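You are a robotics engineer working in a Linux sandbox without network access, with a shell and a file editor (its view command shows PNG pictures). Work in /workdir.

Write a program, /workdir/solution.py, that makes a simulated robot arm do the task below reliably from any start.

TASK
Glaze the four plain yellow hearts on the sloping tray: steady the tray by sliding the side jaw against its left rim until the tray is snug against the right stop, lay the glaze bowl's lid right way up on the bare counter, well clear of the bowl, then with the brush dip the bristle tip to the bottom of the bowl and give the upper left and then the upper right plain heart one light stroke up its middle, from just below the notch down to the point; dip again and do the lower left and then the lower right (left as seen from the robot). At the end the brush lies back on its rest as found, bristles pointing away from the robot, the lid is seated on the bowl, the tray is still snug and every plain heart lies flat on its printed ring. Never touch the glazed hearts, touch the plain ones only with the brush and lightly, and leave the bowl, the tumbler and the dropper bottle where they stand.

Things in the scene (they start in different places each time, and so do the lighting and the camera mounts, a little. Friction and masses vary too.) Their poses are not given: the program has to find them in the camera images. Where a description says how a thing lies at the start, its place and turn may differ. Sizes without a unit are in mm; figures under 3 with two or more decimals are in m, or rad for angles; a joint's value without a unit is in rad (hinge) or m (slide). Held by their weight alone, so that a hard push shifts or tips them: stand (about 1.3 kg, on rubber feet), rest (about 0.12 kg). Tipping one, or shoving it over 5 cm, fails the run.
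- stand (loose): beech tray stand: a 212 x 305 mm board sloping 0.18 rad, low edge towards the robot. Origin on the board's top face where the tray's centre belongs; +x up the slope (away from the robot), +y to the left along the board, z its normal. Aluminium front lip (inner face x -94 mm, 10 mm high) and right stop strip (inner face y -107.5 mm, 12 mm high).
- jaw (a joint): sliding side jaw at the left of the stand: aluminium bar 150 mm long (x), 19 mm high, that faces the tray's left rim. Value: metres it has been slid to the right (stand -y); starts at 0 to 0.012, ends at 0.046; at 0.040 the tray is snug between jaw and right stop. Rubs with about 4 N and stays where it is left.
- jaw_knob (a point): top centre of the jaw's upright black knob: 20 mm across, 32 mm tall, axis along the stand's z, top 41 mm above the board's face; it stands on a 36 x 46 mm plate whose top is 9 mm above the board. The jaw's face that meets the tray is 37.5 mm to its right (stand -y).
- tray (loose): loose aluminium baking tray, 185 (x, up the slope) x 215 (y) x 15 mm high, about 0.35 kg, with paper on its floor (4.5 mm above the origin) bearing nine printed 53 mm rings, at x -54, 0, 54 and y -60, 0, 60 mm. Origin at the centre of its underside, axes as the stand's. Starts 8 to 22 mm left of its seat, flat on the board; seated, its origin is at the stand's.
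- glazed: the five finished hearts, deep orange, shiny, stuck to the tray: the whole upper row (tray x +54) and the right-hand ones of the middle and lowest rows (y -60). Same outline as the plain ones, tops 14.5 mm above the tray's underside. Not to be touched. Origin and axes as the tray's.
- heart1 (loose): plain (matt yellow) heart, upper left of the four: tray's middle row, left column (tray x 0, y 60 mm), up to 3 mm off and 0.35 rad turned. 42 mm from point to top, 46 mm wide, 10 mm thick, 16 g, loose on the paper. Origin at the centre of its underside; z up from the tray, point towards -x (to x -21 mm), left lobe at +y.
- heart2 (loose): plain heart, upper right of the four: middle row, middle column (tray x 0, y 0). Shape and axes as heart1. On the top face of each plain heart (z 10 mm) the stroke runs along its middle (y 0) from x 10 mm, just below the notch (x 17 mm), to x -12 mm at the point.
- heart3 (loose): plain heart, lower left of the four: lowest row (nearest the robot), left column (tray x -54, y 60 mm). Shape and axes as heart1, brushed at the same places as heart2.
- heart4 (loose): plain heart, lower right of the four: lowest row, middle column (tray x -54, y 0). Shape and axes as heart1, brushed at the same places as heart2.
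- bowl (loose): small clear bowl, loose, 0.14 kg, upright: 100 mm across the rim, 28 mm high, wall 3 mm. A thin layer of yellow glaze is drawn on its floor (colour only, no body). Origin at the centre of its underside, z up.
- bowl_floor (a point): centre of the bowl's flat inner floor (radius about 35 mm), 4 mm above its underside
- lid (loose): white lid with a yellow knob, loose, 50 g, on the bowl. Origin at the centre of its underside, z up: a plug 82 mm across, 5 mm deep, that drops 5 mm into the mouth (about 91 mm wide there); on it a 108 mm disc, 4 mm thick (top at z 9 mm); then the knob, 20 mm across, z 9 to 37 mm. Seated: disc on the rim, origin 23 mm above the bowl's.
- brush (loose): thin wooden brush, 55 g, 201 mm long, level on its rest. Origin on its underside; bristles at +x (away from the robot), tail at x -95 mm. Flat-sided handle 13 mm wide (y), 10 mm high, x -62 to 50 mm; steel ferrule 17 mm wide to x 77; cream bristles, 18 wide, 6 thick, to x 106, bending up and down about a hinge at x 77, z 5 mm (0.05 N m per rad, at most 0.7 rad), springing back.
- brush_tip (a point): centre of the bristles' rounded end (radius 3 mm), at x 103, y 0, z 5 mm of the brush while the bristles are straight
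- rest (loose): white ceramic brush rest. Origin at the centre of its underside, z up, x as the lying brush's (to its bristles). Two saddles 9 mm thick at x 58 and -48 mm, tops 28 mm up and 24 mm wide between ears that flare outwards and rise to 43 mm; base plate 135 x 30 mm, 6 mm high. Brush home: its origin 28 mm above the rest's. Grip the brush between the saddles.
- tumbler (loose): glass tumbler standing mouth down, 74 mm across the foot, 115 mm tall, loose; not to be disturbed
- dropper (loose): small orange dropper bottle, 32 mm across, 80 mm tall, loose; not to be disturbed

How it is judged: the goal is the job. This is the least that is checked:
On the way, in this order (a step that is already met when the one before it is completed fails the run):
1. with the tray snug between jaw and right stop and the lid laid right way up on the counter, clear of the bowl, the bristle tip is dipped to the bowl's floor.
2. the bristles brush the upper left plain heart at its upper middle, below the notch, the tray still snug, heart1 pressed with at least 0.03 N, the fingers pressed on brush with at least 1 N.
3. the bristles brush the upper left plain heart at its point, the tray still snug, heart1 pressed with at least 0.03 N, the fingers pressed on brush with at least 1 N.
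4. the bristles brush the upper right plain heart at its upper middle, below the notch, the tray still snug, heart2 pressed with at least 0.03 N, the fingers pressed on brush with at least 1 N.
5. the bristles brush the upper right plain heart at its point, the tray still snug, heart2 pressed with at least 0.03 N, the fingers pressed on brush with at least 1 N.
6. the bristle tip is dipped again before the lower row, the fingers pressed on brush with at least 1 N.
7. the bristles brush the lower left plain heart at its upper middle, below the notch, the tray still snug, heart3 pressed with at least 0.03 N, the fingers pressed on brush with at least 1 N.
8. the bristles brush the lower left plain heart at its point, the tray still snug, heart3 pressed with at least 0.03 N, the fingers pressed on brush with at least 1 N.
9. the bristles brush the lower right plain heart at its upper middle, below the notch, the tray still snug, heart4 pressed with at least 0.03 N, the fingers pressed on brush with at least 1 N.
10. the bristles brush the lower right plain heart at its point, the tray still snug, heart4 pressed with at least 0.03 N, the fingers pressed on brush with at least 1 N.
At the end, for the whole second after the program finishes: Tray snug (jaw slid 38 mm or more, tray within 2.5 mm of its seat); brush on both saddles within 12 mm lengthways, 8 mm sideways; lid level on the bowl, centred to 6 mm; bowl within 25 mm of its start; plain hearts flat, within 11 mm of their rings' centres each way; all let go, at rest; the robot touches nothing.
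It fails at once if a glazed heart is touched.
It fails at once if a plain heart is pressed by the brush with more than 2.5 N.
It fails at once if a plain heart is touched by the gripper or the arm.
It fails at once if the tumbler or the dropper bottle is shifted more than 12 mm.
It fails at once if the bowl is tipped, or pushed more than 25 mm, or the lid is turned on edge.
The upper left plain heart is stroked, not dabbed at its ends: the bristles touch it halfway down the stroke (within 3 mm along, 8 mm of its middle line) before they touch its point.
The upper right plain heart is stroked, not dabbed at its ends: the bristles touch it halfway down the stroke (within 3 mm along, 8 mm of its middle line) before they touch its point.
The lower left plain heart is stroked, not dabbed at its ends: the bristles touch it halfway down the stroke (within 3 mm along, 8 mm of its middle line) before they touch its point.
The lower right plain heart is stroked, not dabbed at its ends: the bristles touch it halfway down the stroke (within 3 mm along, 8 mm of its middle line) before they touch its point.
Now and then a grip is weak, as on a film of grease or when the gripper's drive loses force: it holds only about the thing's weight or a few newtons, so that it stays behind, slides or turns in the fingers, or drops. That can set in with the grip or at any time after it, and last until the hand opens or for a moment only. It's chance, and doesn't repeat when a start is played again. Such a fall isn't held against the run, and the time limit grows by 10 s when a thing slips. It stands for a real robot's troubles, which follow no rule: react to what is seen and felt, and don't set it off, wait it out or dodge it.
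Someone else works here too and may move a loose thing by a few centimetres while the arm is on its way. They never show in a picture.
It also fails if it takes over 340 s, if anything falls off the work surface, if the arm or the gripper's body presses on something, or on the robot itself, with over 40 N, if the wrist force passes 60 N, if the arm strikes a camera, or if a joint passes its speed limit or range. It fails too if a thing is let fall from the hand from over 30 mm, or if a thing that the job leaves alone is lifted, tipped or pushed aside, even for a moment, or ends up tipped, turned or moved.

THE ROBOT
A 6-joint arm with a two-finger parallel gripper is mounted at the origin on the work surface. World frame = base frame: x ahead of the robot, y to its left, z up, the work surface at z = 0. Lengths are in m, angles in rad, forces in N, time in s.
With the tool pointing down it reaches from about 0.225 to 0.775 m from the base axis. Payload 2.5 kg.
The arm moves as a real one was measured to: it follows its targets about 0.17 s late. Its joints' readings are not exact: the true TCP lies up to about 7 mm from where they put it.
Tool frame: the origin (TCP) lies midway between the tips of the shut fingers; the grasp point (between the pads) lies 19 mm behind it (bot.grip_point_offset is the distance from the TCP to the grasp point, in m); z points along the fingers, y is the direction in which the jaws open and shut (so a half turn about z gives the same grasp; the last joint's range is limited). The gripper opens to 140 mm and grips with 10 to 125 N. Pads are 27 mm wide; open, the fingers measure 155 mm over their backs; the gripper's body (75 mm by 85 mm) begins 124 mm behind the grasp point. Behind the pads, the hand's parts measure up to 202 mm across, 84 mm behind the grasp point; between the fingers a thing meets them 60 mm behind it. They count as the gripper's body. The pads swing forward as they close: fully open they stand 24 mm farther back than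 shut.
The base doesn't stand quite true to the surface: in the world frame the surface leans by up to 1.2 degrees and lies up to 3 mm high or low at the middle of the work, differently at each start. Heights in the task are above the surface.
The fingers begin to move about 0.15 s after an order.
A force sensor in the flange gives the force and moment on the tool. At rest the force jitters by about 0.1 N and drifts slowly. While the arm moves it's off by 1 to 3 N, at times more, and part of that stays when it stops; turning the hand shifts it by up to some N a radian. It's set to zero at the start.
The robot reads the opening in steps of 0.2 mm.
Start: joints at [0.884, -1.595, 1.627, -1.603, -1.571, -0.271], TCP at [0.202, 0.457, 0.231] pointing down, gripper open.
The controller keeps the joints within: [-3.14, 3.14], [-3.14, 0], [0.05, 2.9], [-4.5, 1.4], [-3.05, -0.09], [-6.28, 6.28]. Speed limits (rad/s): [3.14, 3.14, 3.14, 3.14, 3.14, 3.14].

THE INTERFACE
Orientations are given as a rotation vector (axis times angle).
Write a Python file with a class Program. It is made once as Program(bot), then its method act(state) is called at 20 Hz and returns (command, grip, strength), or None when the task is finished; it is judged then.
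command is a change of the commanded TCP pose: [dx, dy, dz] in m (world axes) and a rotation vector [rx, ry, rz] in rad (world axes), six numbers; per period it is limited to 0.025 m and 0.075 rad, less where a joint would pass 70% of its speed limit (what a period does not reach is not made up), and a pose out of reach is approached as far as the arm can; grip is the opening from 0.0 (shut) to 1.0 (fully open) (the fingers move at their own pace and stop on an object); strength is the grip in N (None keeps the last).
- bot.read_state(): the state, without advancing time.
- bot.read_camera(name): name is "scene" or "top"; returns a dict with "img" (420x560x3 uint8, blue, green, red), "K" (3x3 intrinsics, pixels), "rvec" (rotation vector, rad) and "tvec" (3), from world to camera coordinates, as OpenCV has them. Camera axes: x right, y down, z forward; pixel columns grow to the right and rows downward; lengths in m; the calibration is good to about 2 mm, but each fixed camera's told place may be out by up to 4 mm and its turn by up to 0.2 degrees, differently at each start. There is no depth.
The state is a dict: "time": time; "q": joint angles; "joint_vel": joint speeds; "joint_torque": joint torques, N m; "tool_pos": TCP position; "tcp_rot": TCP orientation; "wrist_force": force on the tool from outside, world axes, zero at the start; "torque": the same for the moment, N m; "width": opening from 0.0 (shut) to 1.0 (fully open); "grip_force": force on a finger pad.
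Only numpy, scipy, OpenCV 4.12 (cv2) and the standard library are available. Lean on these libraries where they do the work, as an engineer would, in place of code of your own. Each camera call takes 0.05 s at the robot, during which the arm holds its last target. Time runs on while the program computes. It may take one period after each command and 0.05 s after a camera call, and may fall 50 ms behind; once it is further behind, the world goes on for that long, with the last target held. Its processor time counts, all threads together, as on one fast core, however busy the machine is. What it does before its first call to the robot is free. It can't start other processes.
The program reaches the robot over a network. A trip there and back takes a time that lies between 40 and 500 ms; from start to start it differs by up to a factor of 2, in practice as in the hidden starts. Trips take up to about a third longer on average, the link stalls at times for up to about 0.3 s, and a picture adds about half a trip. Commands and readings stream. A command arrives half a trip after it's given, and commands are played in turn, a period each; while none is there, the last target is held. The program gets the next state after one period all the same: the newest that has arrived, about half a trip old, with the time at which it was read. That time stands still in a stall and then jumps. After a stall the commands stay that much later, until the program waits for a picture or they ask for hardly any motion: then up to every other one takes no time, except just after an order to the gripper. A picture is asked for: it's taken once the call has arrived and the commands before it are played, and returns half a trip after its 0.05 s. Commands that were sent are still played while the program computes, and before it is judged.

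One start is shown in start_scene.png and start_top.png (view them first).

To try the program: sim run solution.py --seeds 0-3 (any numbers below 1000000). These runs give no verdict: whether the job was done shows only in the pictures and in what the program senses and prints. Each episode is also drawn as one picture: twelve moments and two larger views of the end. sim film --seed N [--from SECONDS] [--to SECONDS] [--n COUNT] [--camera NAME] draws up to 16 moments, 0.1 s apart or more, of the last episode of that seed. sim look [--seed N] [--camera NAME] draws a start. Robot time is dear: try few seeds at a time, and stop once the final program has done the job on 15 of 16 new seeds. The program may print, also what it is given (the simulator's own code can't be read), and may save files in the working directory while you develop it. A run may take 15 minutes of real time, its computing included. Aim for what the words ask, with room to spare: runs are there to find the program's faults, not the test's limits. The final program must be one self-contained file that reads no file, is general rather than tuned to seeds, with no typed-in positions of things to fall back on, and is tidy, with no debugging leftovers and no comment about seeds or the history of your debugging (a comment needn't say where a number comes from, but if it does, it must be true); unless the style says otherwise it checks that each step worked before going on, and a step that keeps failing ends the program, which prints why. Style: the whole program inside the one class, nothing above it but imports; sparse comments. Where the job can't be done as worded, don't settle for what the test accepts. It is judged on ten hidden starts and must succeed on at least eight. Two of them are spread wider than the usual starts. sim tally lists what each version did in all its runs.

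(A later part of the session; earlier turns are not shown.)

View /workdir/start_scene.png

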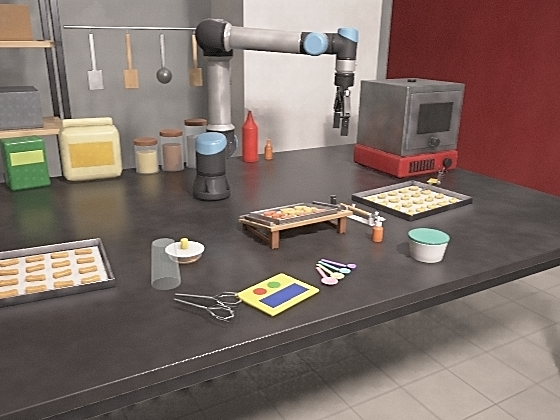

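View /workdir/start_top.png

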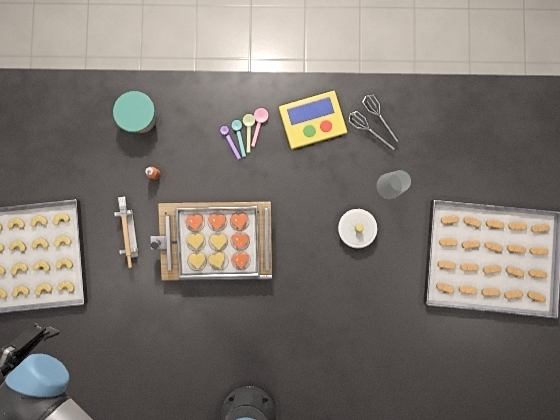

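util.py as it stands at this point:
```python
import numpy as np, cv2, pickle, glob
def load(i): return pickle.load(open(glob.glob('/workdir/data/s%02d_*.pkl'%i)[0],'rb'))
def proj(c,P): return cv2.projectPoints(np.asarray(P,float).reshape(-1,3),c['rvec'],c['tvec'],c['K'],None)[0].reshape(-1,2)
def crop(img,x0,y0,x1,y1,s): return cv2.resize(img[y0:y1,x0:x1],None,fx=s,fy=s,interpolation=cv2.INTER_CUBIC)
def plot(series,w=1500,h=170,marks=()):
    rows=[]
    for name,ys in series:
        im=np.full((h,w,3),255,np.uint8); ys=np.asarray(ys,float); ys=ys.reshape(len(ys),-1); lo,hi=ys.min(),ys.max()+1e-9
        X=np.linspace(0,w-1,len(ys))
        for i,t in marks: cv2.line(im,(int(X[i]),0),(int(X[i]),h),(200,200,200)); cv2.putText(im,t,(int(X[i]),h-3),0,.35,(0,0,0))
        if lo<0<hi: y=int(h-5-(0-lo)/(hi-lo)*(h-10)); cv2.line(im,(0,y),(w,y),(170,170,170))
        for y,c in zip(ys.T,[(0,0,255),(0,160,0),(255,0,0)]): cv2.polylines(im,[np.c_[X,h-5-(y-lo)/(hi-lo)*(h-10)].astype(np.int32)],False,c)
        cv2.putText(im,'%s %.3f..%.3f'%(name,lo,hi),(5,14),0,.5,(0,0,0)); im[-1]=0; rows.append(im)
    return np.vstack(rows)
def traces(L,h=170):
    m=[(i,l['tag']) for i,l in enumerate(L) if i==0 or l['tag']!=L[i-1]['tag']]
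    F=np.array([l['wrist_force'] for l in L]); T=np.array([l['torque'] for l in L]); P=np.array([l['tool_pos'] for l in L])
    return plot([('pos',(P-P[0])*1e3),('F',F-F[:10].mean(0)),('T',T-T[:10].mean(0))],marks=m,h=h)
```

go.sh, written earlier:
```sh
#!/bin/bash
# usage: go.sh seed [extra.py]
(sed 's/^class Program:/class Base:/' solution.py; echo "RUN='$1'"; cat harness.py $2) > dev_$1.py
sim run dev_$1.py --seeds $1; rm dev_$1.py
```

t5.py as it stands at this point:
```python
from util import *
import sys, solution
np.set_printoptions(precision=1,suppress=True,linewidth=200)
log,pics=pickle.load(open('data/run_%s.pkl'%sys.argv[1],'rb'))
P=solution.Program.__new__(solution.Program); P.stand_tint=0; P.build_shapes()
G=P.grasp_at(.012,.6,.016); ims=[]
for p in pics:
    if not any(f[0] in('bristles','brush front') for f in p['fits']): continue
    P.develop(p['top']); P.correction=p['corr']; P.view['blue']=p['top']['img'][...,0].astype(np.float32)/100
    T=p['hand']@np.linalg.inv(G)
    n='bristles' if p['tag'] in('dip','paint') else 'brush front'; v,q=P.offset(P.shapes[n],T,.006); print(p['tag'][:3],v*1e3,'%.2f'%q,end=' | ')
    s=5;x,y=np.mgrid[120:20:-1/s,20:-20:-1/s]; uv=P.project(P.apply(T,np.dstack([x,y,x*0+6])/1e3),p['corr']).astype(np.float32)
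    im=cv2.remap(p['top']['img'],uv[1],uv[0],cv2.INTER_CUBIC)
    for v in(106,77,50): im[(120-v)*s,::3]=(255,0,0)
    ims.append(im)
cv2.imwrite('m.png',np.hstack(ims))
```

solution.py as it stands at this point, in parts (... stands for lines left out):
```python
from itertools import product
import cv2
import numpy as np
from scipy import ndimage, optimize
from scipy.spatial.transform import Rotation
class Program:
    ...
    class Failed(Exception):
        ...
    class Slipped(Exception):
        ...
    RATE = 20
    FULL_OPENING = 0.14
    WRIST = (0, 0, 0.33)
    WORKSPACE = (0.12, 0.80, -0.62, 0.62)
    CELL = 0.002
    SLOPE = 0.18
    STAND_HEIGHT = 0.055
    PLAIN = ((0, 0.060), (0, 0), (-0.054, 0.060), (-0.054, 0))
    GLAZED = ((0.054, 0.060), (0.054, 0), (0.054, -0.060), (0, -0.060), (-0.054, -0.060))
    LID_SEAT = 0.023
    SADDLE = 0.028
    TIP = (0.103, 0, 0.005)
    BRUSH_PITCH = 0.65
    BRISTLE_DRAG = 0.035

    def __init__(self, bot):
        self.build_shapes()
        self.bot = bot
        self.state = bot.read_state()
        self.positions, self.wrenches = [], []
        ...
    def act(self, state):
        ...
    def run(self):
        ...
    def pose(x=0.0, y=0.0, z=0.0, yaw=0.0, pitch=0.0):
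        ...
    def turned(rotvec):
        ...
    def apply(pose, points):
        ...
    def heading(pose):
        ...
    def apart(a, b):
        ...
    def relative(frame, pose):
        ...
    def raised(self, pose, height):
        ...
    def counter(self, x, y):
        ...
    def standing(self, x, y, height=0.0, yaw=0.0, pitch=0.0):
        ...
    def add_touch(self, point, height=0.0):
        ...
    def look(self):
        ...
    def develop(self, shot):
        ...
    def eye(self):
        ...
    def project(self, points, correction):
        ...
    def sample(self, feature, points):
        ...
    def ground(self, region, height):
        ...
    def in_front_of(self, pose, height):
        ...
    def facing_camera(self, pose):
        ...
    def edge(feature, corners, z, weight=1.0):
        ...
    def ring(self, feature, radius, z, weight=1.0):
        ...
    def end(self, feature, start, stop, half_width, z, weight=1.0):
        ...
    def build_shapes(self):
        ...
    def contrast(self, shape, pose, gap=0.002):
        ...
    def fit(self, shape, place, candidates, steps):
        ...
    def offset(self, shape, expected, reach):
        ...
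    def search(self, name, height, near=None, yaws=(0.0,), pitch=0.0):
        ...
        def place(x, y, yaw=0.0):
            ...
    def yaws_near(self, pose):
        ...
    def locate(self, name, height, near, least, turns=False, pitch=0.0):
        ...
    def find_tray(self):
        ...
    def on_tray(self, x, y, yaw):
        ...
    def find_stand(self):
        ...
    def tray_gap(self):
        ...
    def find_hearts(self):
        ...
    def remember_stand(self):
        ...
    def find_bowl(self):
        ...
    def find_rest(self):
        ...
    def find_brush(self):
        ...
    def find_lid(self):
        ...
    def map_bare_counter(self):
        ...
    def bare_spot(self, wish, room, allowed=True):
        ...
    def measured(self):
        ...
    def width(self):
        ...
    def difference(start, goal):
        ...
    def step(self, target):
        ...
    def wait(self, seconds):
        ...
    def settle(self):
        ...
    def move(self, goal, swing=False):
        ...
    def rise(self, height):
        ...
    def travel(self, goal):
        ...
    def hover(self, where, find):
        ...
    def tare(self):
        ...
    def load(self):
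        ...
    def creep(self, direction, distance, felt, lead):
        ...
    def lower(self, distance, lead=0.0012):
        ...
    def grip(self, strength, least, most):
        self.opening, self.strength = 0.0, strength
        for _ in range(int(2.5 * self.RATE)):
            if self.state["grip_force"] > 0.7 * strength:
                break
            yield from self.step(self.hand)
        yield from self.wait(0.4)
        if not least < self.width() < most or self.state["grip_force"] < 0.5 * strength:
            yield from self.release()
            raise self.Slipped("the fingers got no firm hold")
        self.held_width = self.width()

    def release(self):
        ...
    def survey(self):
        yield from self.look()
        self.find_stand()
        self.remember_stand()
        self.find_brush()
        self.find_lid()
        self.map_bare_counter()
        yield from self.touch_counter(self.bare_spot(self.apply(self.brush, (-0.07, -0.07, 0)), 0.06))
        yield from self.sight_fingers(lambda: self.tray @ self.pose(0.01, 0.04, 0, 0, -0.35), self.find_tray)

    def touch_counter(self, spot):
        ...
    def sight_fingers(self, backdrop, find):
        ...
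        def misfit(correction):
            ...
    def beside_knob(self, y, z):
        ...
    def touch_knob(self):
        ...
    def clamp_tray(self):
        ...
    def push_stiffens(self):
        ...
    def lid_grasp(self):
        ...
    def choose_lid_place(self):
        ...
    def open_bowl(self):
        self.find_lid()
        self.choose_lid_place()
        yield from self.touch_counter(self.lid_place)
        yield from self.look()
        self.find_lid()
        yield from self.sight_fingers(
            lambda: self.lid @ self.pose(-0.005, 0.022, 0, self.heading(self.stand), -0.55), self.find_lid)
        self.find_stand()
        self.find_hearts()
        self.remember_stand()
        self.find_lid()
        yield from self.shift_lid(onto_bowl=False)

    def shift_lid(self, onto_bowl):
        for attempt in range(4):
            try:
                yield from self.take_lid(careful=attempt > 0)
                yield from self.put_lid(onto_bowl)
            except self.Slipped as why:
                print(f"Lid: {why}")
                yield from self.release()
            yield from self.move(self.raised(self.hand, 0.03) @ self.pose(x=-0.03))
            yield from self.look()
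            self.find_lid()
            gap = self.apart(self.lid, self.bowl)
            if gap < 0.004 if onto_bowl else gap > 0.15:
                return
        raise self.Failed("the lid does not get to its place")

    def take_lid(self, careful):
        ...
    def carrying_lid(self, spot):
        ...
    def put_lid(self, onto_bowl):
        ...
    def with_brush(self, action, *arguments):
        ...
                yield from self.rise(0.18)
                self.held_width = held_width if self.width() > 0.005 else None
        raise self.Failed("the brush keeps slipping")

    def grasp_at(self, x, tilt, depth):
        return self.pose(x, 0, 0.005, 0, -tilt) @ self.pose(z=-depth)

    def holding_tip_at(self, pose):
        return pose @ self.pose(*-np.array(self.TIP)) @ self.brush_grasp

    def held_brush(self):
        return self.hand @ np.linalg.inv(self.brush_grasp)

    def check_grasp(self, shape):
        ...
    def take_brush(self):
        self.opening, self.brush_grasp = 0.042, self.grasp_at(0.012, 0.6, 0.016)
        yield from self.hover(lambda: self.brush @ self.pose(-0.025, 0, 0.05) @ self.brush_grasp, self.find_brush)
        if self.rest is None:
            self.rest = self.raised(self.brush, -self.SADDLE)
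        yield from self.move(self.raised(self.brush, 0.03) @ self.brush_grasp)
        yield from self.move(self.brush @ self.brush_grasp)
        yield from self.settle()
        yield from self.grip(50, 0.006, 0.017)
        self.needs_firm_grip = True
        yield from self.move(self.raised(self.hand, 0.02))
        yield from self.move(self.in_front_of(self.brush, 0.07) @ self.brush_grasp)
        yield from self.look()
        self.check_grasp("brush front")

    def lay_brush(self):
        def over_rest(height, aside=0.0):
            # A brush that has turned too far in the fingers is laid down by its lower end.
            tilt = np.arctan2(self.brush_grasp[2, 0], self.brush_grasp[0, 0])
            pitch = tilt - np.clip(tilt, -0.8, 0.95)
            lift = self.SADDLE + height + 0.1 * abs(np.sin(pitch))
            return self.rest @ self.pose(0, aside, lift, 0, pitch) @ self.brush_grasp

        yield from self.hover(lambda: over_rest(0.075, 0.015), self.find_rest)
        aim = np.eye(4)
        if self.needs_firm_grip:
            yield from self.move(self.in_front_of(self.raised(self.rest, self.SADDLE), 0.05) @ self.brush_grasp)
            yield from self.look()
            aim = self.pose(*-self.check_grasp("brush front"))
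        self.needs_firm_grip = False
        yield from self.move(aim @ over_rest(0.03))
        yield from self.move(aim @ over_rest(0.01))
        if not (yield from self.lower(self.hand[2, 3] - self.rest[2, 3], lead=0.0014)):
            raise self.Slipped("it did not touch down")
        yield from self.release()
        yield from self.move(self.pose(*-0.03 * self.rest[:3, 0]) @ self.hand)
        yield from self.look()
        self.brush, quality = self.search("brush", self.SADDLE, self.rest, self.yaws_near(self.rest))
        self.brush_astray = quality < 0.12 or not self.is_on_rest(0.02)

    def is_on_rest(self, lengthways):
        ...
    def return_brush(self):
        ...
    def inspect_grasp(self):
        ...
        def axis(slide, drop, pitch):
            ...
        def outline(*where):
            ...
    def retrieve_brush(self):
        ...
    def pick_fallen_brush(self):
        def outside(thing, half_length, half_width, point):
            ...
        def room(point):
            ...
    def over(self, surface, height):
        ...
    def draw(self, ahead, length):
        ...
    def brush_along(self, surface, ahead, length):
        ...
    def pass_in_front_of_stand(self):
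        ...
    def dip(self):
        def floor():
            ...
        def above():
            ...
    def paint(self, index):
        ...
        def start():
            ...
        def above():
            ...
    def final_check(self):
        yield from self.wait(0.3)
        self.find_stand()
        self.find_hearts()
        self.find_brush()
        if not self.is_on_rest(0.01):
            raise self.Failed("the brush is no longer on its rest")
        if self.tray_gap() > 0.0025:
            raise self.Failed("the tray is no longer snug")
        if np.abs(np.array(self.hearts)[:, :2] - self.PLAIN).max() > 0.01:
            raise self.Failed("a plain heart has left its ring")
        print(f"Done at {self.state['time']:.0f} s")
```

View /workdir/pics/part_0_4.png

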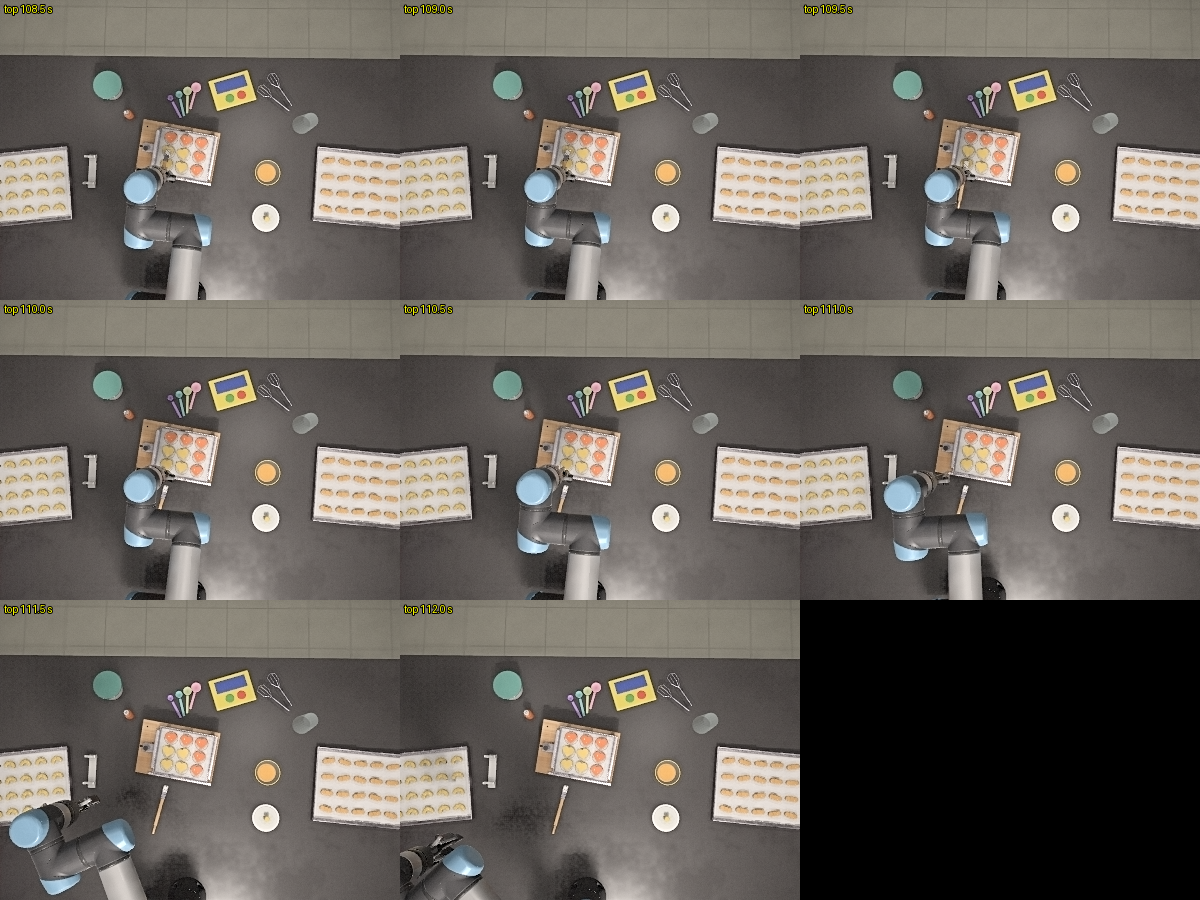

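```bash
cd /workdir; python3 -c "
from util import *
log,pics=pickle.load(open('data/run_2.pkl','rb'))
print([(round(l['time'],1),round(l['width']*140,1),round(l['grip_force'],1)) for l in log if 240<l['time']<243][::3])
for s in (0,1,2,4,5,6,7,11,13,14,15):
  log,pics=pickle.load(open('data/run_%d.pkl'%s,'rb')); q=np.array([l['q'] for l in log]); print(s,q.min(0).round(2),q.max(0).round(2))
"
python3 - <<'E'
s=open('solution.py').read()
def rep(a,b):
    global s
    assert s.count(a)==1,(s.count(a),a); s=s.replace(a,b)
rep("BRISTLE_DRAG = 0.035","BRISTLE_DRAG = 0.03")
rep('''        yield from self.hover(lambda: over_rest(0.075, 0.015), self.find_rest)
''','''        def lookout():
            hand = self.rest @ self.pose(0, 0.015, self.SADDLE + 0.075) @ self.usual_grasp()
            ends = self.apply(hand @ np.linalg.inv(self.brush_grasp), [(-0.095, 0, 0), self.TIP])
            return self.raised(hand, max(0.0, self.rest[2, 3] + 0.08 - ends[:, 2].min()))

        yield from self.hover(lookout, self.find_rest)
''')
rep('''        def over_rest(height, aside=0.0):''','''        def over_rest(height):''')
rep("self.pose(0, aside, lift, 0, pitch)","self.pose(0, 0, lift, 0, pitch)")
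rep('''        self.needs_firm_grip = False
        yield from self.move(aim @ over_rest(0.03))
''','''        else:
            yield from self.move(over_rest(0.07))
        self.needs_firm_grip = False
        yield from self.move(aim @ over_rest(0.03))
''')
rep('''        yield from self.move(self.pose(*-0.03 * self.rest[:3, 0]) @ self.hand)
''','''        yield from self.move(self.rest @ self.pose(-0.04, 0, self.SADDLE + 0.06) @ self.usual_grasp())
''')
rep('''    def holding_tip_at''','''    def usual_grasp(self):
        return self.grasp_at(0.012, 0.6, 0.016)

    def holding_tip_at''')
rep("0.042, self.grasp_at(0.012, 0.6, 0.016)","0.042, self.usual_grasp()")
rep('''self.brush @ self.pose(-0.025, 0, 0.05) @ self.brush_grasp, self.find_brush)
''','''self.brush @ self.pose(-0.04, 0, 0.06) @ self.brush_grasp, self.find_brush)
        self.find_stand()
        self.find_hearts()
''')
rep('''        self.find_hearts()
        self.remember_stand()''','''        self.remember_stand()''')
rep('''                yield from self.put_lid(onto_bowl)
''','''                yield from self.put_lid(onto_bowl)
                yield from self.move(self.raised(self.hand, 0.03) @ self.pose(x=-0.03))
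''')
rep('''                yield from self.release()
            yield from self.move(self.raised(self.hand, 0.03) @ self.pose(x=-0.03))
''','''                yield from self.release()
                yield from self.travel(self.home)
''')
open('solution.py','w').write(s)
E
mk(){ python3 -c "import sys;open('drop_$1.py','w').write(open('drop.tmpl').read().replace('@@',sys.argv[1]))" "$2"; }
mk 8 "[(lambda s:s.tag=='put_lid' and not hasattr(s,'air') and s.apart(s.hand,s.bowl)>.012,.026,6),(lambda s:s.tag=='draw',.017,6)]"
mk 9 "[(lambda s:s.tag=='take_brush' and s.hand[2,3]>.06,.017,6),(lambda s:s.tag=='paint' and s.apart(s.hand,s.stand)<.11,.0135,2)]"
for s in 4 8 9; do ./go.sh $s drop_$s.py > out_$s.txt 2>&1 & done; wait; cat out_{4,8,9}.txt | grep -v 'check b'
```

```text
[(240.1, 49.9, 0.0), (240.2, 49.9, 0.0), (240.4, 49.9, 0.0), (240.5, 49.9, 0.0), (240.6, 49.9, 0.0), (240.8, 49.9, 0.0), (240.9, 49.9, 0.0), (241.1, 31.8, 0.0), (241.3, 18.5, 21.2), (241.3, 18.5, 21.2), (241.5, 19.8, 1.4), (241.7, 19.8, 1.3), (241.8, 19.8, 1.3), (242.0, 19.8, 1.3), (242.2, 34.0, 0.0), (242.3, 42.1, 0.0), (242.5, 42.1, 0.0), (242.6, 42.1, 0.0), (242.7, 42.1, 0.0), (242.9, 42.1, 0.0)]
0 [-1.33 -2.19  1.48 -3.1  -2.35 -1.3 ] [ 0.96 -1.25  2.7  -1.6  -1.08  0.8 ]
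1 [-1.21 -1.89  1.23 -2.81 -2.13 -1.37] [ 0.9  -1.09  2.51 -1.6  -1.12  1.16]
2 [-1.71 -2.15  1.63 -3.16 -2.04 -1.68] [ 0.88 -1.39  2.72 -1.53 -1.07  0.54]
4 [-1.52 -2.18  1.32 -2.92 -1.98 -1.51] [ 0.88 -1.19  2.49 -1.39 -1.07  0.76]
5 [-1.51 -1.98  1.59 -3.18 -1.7  -1.48] [ 0.88 -1.33  2.61 -1.6  -1.06  0.3 ]
6 [-1.59 -2.    1.63 -3.07 -2.35 -1.56] [ 0.99 -1.31  2.48 -1.6  -1.08  0.85]
7 [-1.23 -2.03  1.38 -3.06 -1.94 -1.17] [ 0.88 -1.18  2.64 -1.6  -1.1   0.6 ]
11 [-1.57 -2.19  1.63 -3.05 -1.98 -1.55] [ 0.88 -1.3   2.5  -1.6  -1.06  0.7 ]
13 [-1.39 -1.86  1.48 -3.07 -1.79 -1.35] [ 0.88 -1.25  2.41 -1.6  -1.09  0.41]
14 [-1.14 -2.26  1.49 -3.24 -1.84 -1.26] [ 0.88 -1.25  2.78 -1.6  -1.12  0.53]
15 [-1.36 -2.31  1.63 -3.02 -1.95 -1.33] [ 0.88 -1.3   2.7  -1.6  -1.08  0.62]
seed 4: ran (245.66 s, 2.92 s of it while the program computed)
  peaks (forces smoothed over 0.04 s; joint_speed as a share of its limit): {'wrist_N': 31.81, 'joint_speed': 0.53}
  printed:
     12.2 touch_counter lowered 13.3 True
     15.2 corr [5.4 1.7 0.5 0.4] level [ 6.4 -1.3  7.5]
     30.8 touch_knob lowered 16.8 True
     46.1 gap 0.9 stand moved [0.  0.1]
     59.5 touch_counter lowered 15.2 True
     62.8 corr [ 5.5 -0.3 11.3 -7. ] level [12.1 -9.  -0.8]
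     76.6 put_lid lowered 11.7 True
     84.2 hearts [-0.   2.5 -3.9  1.3  2.5 19.8  2.  -2.   8.6  2.2  0.5 -0.4]
    102.9 dip air [ 1.6 -1.1] drag [107.9  96.4] pad mN [48.  49.  47.5 49.9]
    107.9 INJECT draw [500.1  95.  109.5]
    Brush: the grip went weak
    125.7 pick_fallen_brush lowered 14.2 True
    129.8 grasp [11.3 -0.   3.3] tilt 0.00
    143.1 lay_brush lowered 12.3 True
    147.2 hearts [ 0.   2.5 -3.8  1.3  2.8 17.5  2.2 -2.   8.3  2.2  0.6  0. ]
    164.2 paint air [ 6.5 -5.7] drag [89.2 60. ] pad mN [40.2 37.6 38.7 43.1]
    174.3 paint air [-1.6 -6.3] drag [96.  56.4] pad mN [-29.  -24.5 -15.5 -14.5]
    184.8 dip air [ 4.9 -0.3] drag [102.5  85.6] pad mN [56.4 58.7 57.8 60.7]
    197.5 paint air [7.6 0.4] drag [90.9 59. ] pad mN [-31.  -32.8 -27.4 -24.8]
    207.7 paint air [ 6.7 -5.5] drag [85.9 62.8] pad mN [-32.2 -34.4 -32.5 -26.8]
    220.4 lay_brush lowered 9.8 True
    240.8 put_lid lowered 10.0 True
    243.0 lid off 0.2 brush [-0.6  1.4]
    243.9 hearts [ 0.1  2.5 -4.   1.3  2.2 19.6  2.2 -2.2  8.2  2.4  0.3 -0.3]
    Done at 244 s
    243.9 gap 0.7 {'tray': 0.3, 'board': 0.63, 'brush': 0.27, 'lid': 0.44, 'fingers': 0.62, 'bowl': 0.14, 'heart': 0.29, 'brush front': 0.5, 'bristles': 0.18, 'rest': 0.57}
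seed 4 drawn, picture: /workdir/pics/film_34_4.png
1 run
seed 8: stopped at 340.01 s: out of time (340.01 s, 3.51 s of it while the program computed)
  peaks (forces smoothed over 0.04 s; joint_speed as a share of its limit): {'wrist_N': 20.48, 'joint_speed': 0.48}
  printed:
     15.1 touch_counter lowered 16.7 True
     18.2 corr [3.  1.3 0.1 0.1] level [ 4.  -0.9  4.1]
     35.0 touch_knob lowered 16.0 True
     51.0 gap 0.4 stand moved [-0.1  0.2]
     67.3 touch_counter lowered 18.5 True
     70.8 corr [ 2.9  0.9  7.6 -2.2] level [ 7.2 -6.   0.2]
     76.3 INJECT put_lid [ 519.9 -381.7   71.5]
    Lid: it left the fingers
     97.9 take_lid lowered 10.0 False
    Lid: the fingers got no firm hold
    119.7 take_lid lowered 10.0 False
    131.8 put_lid lowered 15.2 True
    139.9 hearts [ -0.1  -1.5 -13.6  -1.7   1.7  -9.3   0.2   0.6  17.   -2.5  -0.9 -20.6]
    153.7 INJECT draw [ 471.3 -391.8   53.4]
    Brush: the grip went weak
    172.3 pick_fallen_brush lowered 7.9 True
    Brush: the fingers got no firm hold
    214.9 pick_fallen_brush lowered 44.9 True
    220.8 grasp [-10.6  -0.  -18.1] tilt -0.15
    234.7 lay_brush lowered 11.9 True
    239.0 hearts [  0.1  -1.5 -13.5  -1.8   1.7  -9.8   0.4   0.8  16.2  -2.7  -0.6 -17.8]
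    259.1 dip air [-1.2  1. ] drag [81.5 82.3] pad mN [54.2 57.2 57.9 60. ]
    272.2 paint air [-0.9  0.4] drag [65.7 47.7] pad mN [-25.3 -26.8 -25.  -21.6]
    282.8 paint air [3.1 0. ] drag [74.7 41. ] pad mN [-25.1 -26.6 -24.7 -20.3]
    293.8 dip air [-0.3  5.8] drag [87.2 75.8] pad mN [56.2 59.4 59.2 61.7]
    306.7 paint air [ 3.9 -2.8] drag [69.9 44.5] pad mN [-24.3 -24.7 -15.5 -14.4]
    317.2 paint air [7.4 4.7] drag [72.  45.6] pad mN [-23.7 -25.4 -23.5 -19.1]
    331.1 lay_brush lowered 9.8 True
seed 8 drawn, picture: /workdir/pics/film_35_8.png
1 run
seed 9: ran (165.51 s, 2.79 s of it while the program computed)
  peaks (forces smoothed over 0.04 s; joint_speed as a share of its limit): {'wrist_N': 24.72, 'joint_speed': 0.46}
  printed:
     12.6 touch_counter lowered 17.3 True
     15.7 corr [-1.3 -0.1 -0.1 -0.1] level [ 3.6 -1.5  3.6]
     29.6 touch_knob lowered 17.3 True
     44.3 gap 0.7 stand moved [-0. -0.]
     56.5 touch_counter lowered 15.3 True
     59.9 corr [-1.6 -1.8  9.3 -4.3] level [  9.2 -10.8  -4.4]
     70.3 put_lid lowered 7.7 True
     77.6 hearts [ -0.1   0.1 -19.    1.8   2.5  -7.4   1.2  -1.1  -6.    1.9   2.5  18. ]
     81.1 INJECT take_brush [449.5 354.   67.5]
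    Brush: the grip went weak
     96.1 pick_fallen_brush lowered 7.0 True
    Brush: the fingers got no firm hold
    117.1 pick_fallen_brush lowered 7.0 True
    Brush: the fingers got no firm hold
    138.4 pick_fallen_brush lowered 7.0 True
    Brush: the fingers got no firm hold
    159.0 pick_fallen_brush lowered 7.0 True
    Brush: the fingers got no firm hold
    Stopped at 164 s: the brush keeps slipping
seed 9 drawn, picture: /workdir/pics/film_36_9.png
1 run
```

```bash
cd /workdir; cat > full.py <<'E'
from util import *
import sys, solution
P=solution.Program.__new__(solution.Program); P.stand_tint=0; ims=[]
for a in sys.argv[1:]:
    s,t=a.split(':'); log,pics=pickle.load(open('data/run_%s.pkl'%s,'rb')); p=min(pics,key=lambda p:abs(p['t']-float(t)))
    P.develop(p['top']); k=4; im=crop(p['top']['img'],0,0,560,420,k)
    for n,shape,T,q,v in p['fits']:
        if n not in('lid','brush'): continue
        for f,pt,_,w in shape:
            for r,c in P.project(P.apply(T,pt),p['corr']).T[::2]: cv2.circle(im,(int((c+.5)*k),int((r+.5)*k)),1,(255,0,0),-1)
        C=P.project(T[:3,3],p['corr'])
    r=int(np.clip(C[0],55,365)); c=int(np.clip(C[1],55,505)); im=im[(r-55)*k:(r+55)*k,(c-55)*k:(c+55)*k].copy(); cv2.putText(im,'%s %.0f %s'%(s,p['t'],p['tag']),(3,14),0,.5,(0,255,0)); ims.append(im)
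ims+=[ims[0]*0]*(-len(ims)%4)
cv2.imwrite('m.png',np.vstack([np.hstack(ims[i:i+4]) for i in range(0,len(ims),4)]))
E
python3 -c "
from util import *
for s,a,b in((8,97.8,100.5),(8,172,176),(9,96,99),(9,67,71.5)):
  log,pics=pickle.load(open('data/run_%d.pkl'%s,'rb'))
  print([(round(l['width']*140,1),round(l['grip_force'],1)) for l in log if a<l['time']<b][::3]); print([(round(p['t']),p['tag']) for p in pics])
"; python3 full.py 8:84 8:90 8:106 8:160 8:182 8:220 9:86 9:105; sim film --seed 9 --from 92 --to 99 --n 6
```

View /workdir/m.png

```text
[(49.9, 0.0), (49.9, 0.3), (49.9, 0.5), (49.9, 0.5), (49.9, 0.5), (38.1, 3.0), (18.5, 25.9), (19.8, 6.5), (20.2, 4.3), (20.2, 4.3), (20.2, 4.3), (20.2, 4.3), (20.2, 4.3), (34.2, 2.2), (42.1, 1.7), (42.1, 1.7), (42.1, 1.7), (42.1, 1.3)]
[(0, 'survey'), (18, 'sight_fingers'), (21, 'touch_knob'), (36, 'touch_knob'), (51, 'clamp_tray'), (67, ''), (71, 'sight_fingers'), (73, 'take_lid'), (83, ''), (89, 'take_lid'), (105, ''), (111, 'take_lid'), (134, ''), (140, 'take_brush'), (145, 'take_brush'), (152, 'dip'), (160, 'retrieve_brush'), (182, 'retrieve_brush'), (221, 'inspect_grasp'), (225, 'lay_brush'), (238, 'lay_brush'), (239, 'take_brush'), (244, 'take_brush'), (251, 'dip'), (263, 'paint'), (274, 'paint'), (286, 'dip'), (298, 'paint'), (308, 'paint'), (321, 'lay_brush'), (323, 'lay_brush')]
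[(36.1, 0.0), (36.1, 1.0), (36.1, 3.0), (36.1, 3.6), (36.1, 4.8), (36.1, 6.4), (36.1, 0.0), (33.7, 0.0), (0.3, 0.0), (0.0, 0.0), (0.0, 0.0), (0.0, 0.0), (0.0, 0.0), (0.0, 0.0), (0.0, 0.0), (0.0, 0.0), (0.0, 0.0), (0.0, 0.0), (0.0, 0.0), (0.0, 0.0), (0.0, 0.0), (0.0, 0.0), (0.0, 0.0), (0.0, 0.0), (0.0, 0.0), (0.0, 0.0), (7.9, 0.0)]
[(0, 'survey'), (18, 'sight_fingers'), (21, 'touch_knob'), (36, 'touch_knob'), (51, 'clamp_tray'), (67, ''), (71, 'sight_fingers'), (73, 'take_lid'), (83, ''), (89, 'take_lid'), (105, ''), (111, 'take_lid'), (134, ''), (140, 'take_brush'), (145, 'take_brush'), (152, 'dip'), (160, 'retrieve_brush'), (182, 'retrieve_brush'), (221, 'inspect_grasp'), (225, 'lay_brush'), (238, 'lay_brush'), (239, 'take_brush'), (244, 'take_brush'), (251, 'dip'), (263, 'paint'), (274, 'paint'), (286, 'dip'), (298, 'paint'), (308, 'paint'), (321, 'lay_brush'), (323, 'lay_brush')]
[(36.1, 1.3), (36.1, 2.5), (36.1, 4.7), (36.1, 6.0), (36.1, 0.0), (17.8, 0.0), (0.0, 0.0), (0.0, 0.0), (0.0, 0.0), (0.0, 0.0), (0.0, 0.0), (0.0, 0.0), (0.0, 0.0), (0.0, 0.0), (0.0, 0.0), (0.0, 0.0), (0.0, 0.0), (0.0, 0.0), (0.0, 0.0), (0.0, 0.0)]
[(0, 'survey'), (16, 'sight_fingers'), (18, 'touch_knob'), (31, 'touch_knob'), (44, 'clamp_tray'), (57, ''), (60, 'sight_fingers'), (62, 'take_lid'), (72, ''), (78, 'take_brush'), (85, 'retrieve_brush'), (106, 'retrieve_brush'), (127, 'retrieve_brush'), (148, 'retrieve_brush')]
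[(18.1, 24.2), (18.1, 24.2), (18.1, 24.2), (18.1, 24.2), (18.1, 24.2), (18.1, 24.2), (18.1, 24.2), (18.1, 24.2), (18.1, 24.2), (18.1, 24.2), (18.1, 24.2), (18.1, 24.2), (18.1, 24.2), (18.1, 24.2), (18.1, 24.2), (18.1, 24.2), (18.1, 24.2), (18.1, 24.2), (18.1, 24.2), (18.1, 24.2), (18.1, 24.2), (18.1, 24.5), (18.1, 24.8), (18.1, 25.1), (17.1, 41.1), (22.9, 0.0), (41.9, 0.0), (42.1, 0.0), (42.1, 0.0), (42.1, 0.0)]
[(0, 'survey'), (16, 'sight_fingers'), (18, 'touch_knob'), (31, 'touch_knob'), (44, 'clamp_tray'), (57, ''), (60, 'sight_fingers'), (62, 'take_lid'), (72, ''), (78, 'take_brush'), (85, 'retrieve_brush'), (106, 'retrieve_brush'), (127, 'retrieve_brush'), (148, 'retrieve_brush')]
picture: /workdir/pics/part_1_9.png
```

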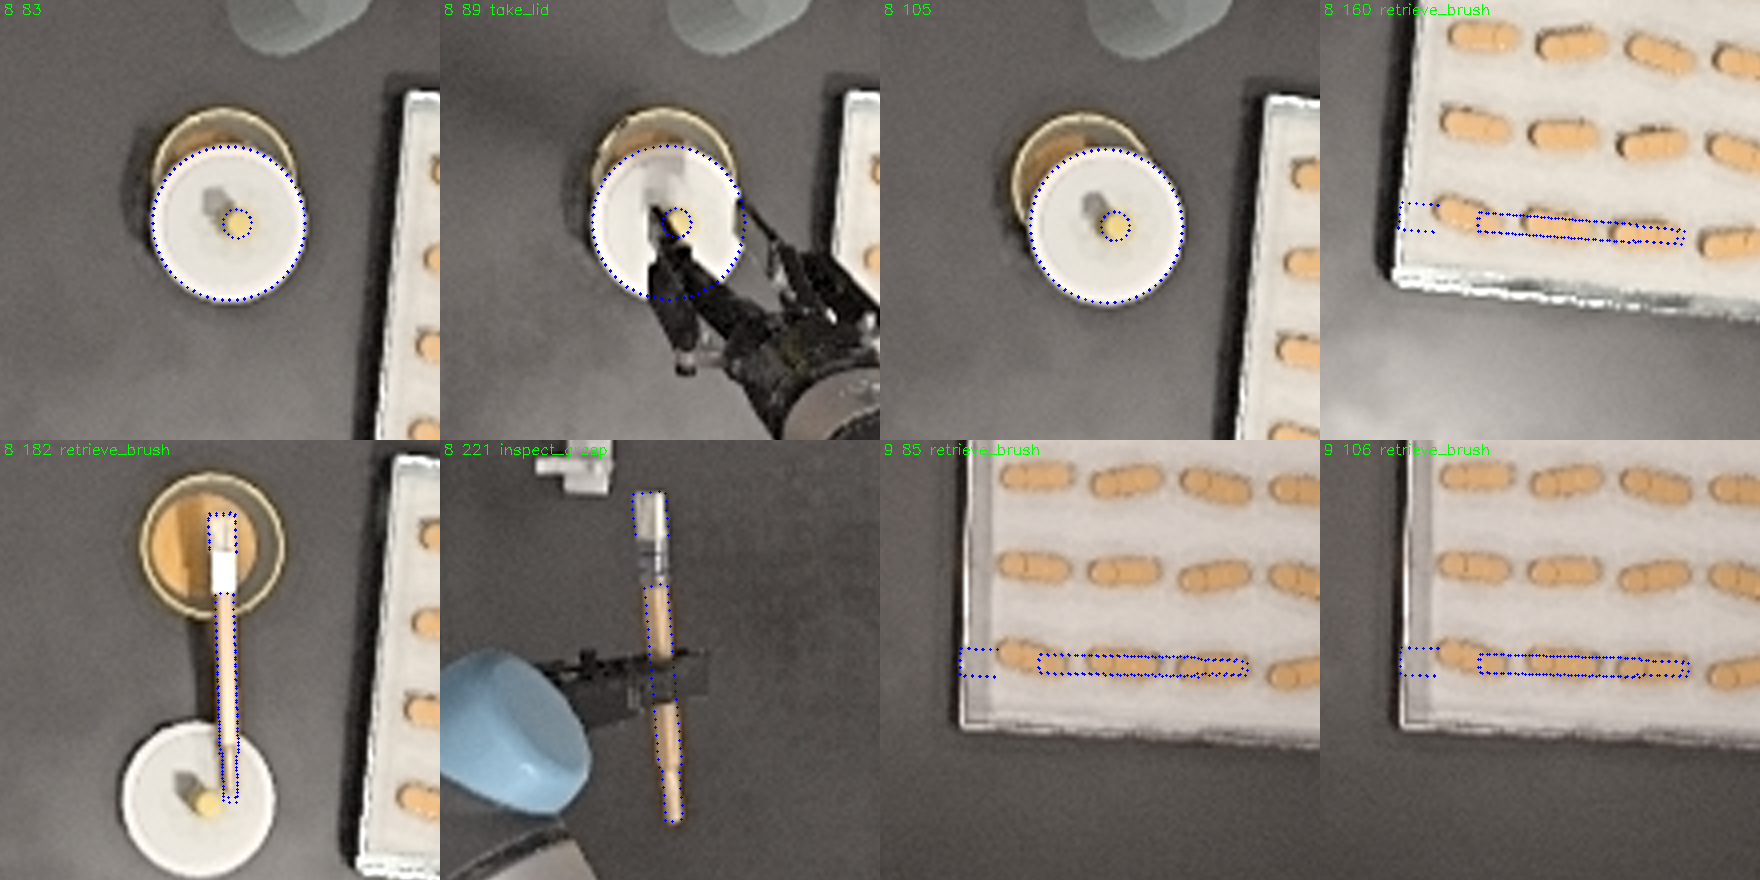

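```bash
cd /workdir; python3 -c "
from util import *
log,pics=pickle.load(open('data/run_8.pkl','rb'))
for l in [l for l in log if 89<l['time']<102][::5]: print('%.1f'%l['time'],(l['tool_pos']*1e3).round(0),l['wrist_force'].round(1),round(l['width']*140,1),round(l['grip_force'],1))
"; sim film --seed 8 --from 90 --to 102 --n 12 --camera scene
cat > t7.py <<'E'
from util import *
import solution
class B:
    def __init__(s,d): s.d=d
    def read_state(s): return s.d['state']
for i in range(16):
    d=load(i); P=solution.Program(B(d)); P.develop(d['top'][0]); P.find_stand(); P.remember_stand()
    T,q=P.search('brush',.028,None,P.yaws_near(None))
    r,c=P.project(T[:3,3],P.correction).astype(int); P.view['handle'][r-45:r+45,c-20:c+20]=0;  P.view['light'][r-45:r+45,c-20:c+20]=1
    T2,q2=P.search('brush',.028,None,P.yaws_near(None)); print(i,'%.2f %.2f'%(q,q2),T2[:2,3].round(2))
E
python3 t7.py
```

```text
89.0 [ 511. -385.   99.] [-2.1  4.1 -2.6] 49.9 0.0
90.2 [ 511. -385.   97.] [-2.2  4.5 -2.2] 49.9 0.0
90.4 [ 511. -385.   97.] [-2.4  4.3 -1.8] 49.9 0.0
90.7 [ 512. -385.   96.] [-2.3  4.7 -1.4] 49.9 0.0
91.0 [ 512. -385.   80.] [-2.2  4.1 -2.5] 49.9 0.0
91.2 [ 512. -385.   62.] [-2.1  4.1 -2.8] 49.9 0.0
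91.5 [ 511. -385.   57.] [-2.2  3.8 -1.9] 49.9 0.0
91.6 [ 511. -385.   57.] [-2.2  4.1 -1.9] 49.9 0.0
91.9 [ 512. -385.   57.] [-2.1  3.9 -1.8] 49.9 0.0
92.1 [ 512. -385.   57.] [-2.5  4.1 -1.7] 49.9 0.0
92.4 [ 512. -385.   57.] [-2.3  4.1 -1.9] 49.9 0.0
92.7 [ 512. -385.   56.] [-2.5  3.8 -2. ] 49.9 0.0
92.9 [ 512. -385.   56.] [-2.1  4.1 -2. ] 49.9 0.0
93.2 [ 512. -385.   55.] [-2.   4.  -1.9] 49.9 0.0
93.5 [ 512. -385.   55.] [-2.1  3.9 -1.4] 49.9 0.0
93.7 [ 512. -385.   55.] [-2.1  4.  -1.8] 49.9 0.0
94.0 [ 512. -385.   54.] [-1.6  4.4 -1.8] 49.9 0.0
94.2 [ 512. -385.   54.] [-2.5  4.  -1.8] 49.9 0.0
94.5 [ 512. -385.   53.] [-2.2  4.2 -1.8] 49.9 0.0
94.7 [ 512. -385.   53.] [-2.   4.2 -1.9] 49.9 0.0
95.0 [ 512. -385.   52.] [-1.9  4.  -1.6] 49.9 0.0
95.2 [ 512. -385.   52.] [-1.9  4.4 -1.8] 49.9 0.0
95.5 [ 512. -385.   51.] [-1.9  3.9 -1.9] 49.9 0.0
95.7 [ 512. -385.   51.] [-2.3  4.  -2.1] 49.9 0.0
96.0 [ 512. -385.   50.] [-2.2  4.5 -1.9] 49.9 0.0
96.2 [ 512. -385.   50.] [-2.3  4.1 -2. ] 49.9 0.0
96.4 [ 512. -385.   49.] [-2.   4.1 -1.9] 49.9 0.0
96.7 [ 512. -385.   49.] [-2.3  4.  -2. ] 49.9 0.0
97.0 [ 511. -385.   49.] [-2.6  3.9 -1.8] 49.9 0.0
97.2 [ 512. -385.   48.] [-2.4  3.9 -2. ] 49.9 0.0
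97.4 [ 512. -385.   48.] [-2.   4.1 -1.9] 49.9 0.0
97.7 [ 512. -385.   47.] [-2.3  4.  -1.8] 49.9 0.0
98.0 [ 512. -385.   47.] [-2.1  4.3 -1.2] 49.9 0.3
98.2 [ 512. -385.   47.] [-2.2  4.3 -0.8] 49.9 0.5
98.5 [ 512. -385.   47.] [-2.6  4.4 -0.7] 49.9 0.5
98.7 [ 512. -386.   48.] [-1.8  4.4  7.2] 18.5 25.9
99.0 [ 512. -386.   48.] [-2.1  3.7  5.8] 20.2 4.3
99.2 [ 512. -386.   48.] [-1.8  4.   5.8] 20.2 4.3
99.5 [ 512. -386.   48.] [-1.7  3.8  5.9] 20.2 4.3
99.7 [ 512. -386.   48.] [-1.9  7.2  5.6] 22.1 3.7
100.0 [ 512. -385.   47.] [-1.9  4.6  1.7] 42.1 1.7
100.2 [ 512. -385.   47.] [-2.   4.7  1.6] 42.1 1.7
100.5 [ 511. -385.   49.] [-2.8  4.  -3.3] 42.1 0.0
100.7 [ 512. -385.   79.] [-1.8  3.6 -1.3] 42.1 0.0
101.0 [ 511. -385.   96.] [-2.4  4.  -3.2] 42.1 0.0
101.2 [ 512. -385.  129.] [-1.8  4.5 -1.4] 42.1 0.0
101.5 [ 512. -385.  142.] [-2.3  4.  -1.6] 42.1 0.0
101.7 [ 517. -378.  146.] [-2.9  3.3 -2. ] 42.1 0.0
102.0 [ 534. -353.  148.] [-2.   3.6 -2.5] 42.1 0.0
picture: /workdir/pics/part_2_8.png
0 0.34 0.25 [ 0.76 -0.11]
1 0.39 0.25 [ 0.8  -0.24]
2 0.39 0.24 [ 0.77 -0.11]
3 0.39 0.25 [ 0.76 -0.11]
4 0.39 0.25 [ 0.8  -0.25]
5 0.40 0.25 [ 0.76 -0.11]
6 0.41 0.24 [ 0.76 -0.11]
7 0.41 0.23 [ 0.76 -0.11]
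8 0.40 0.23 [ 0.76 -0.11]
9 0.36 0.24 [ 0.76 -0.11]
10 0.37 0.25 [ 0.76 -0.11]
11 0.35 0.24 [ 0.8  -0.25]
12 0.40 0.25 [ 0.76 -0.11]
13 0.28 0.24 [ 0.76 -0.11]
14 0.43 0.23 [ 0.76 -0.1 ]
15 0.40 0.22 [ 0.76 -0.11]
```

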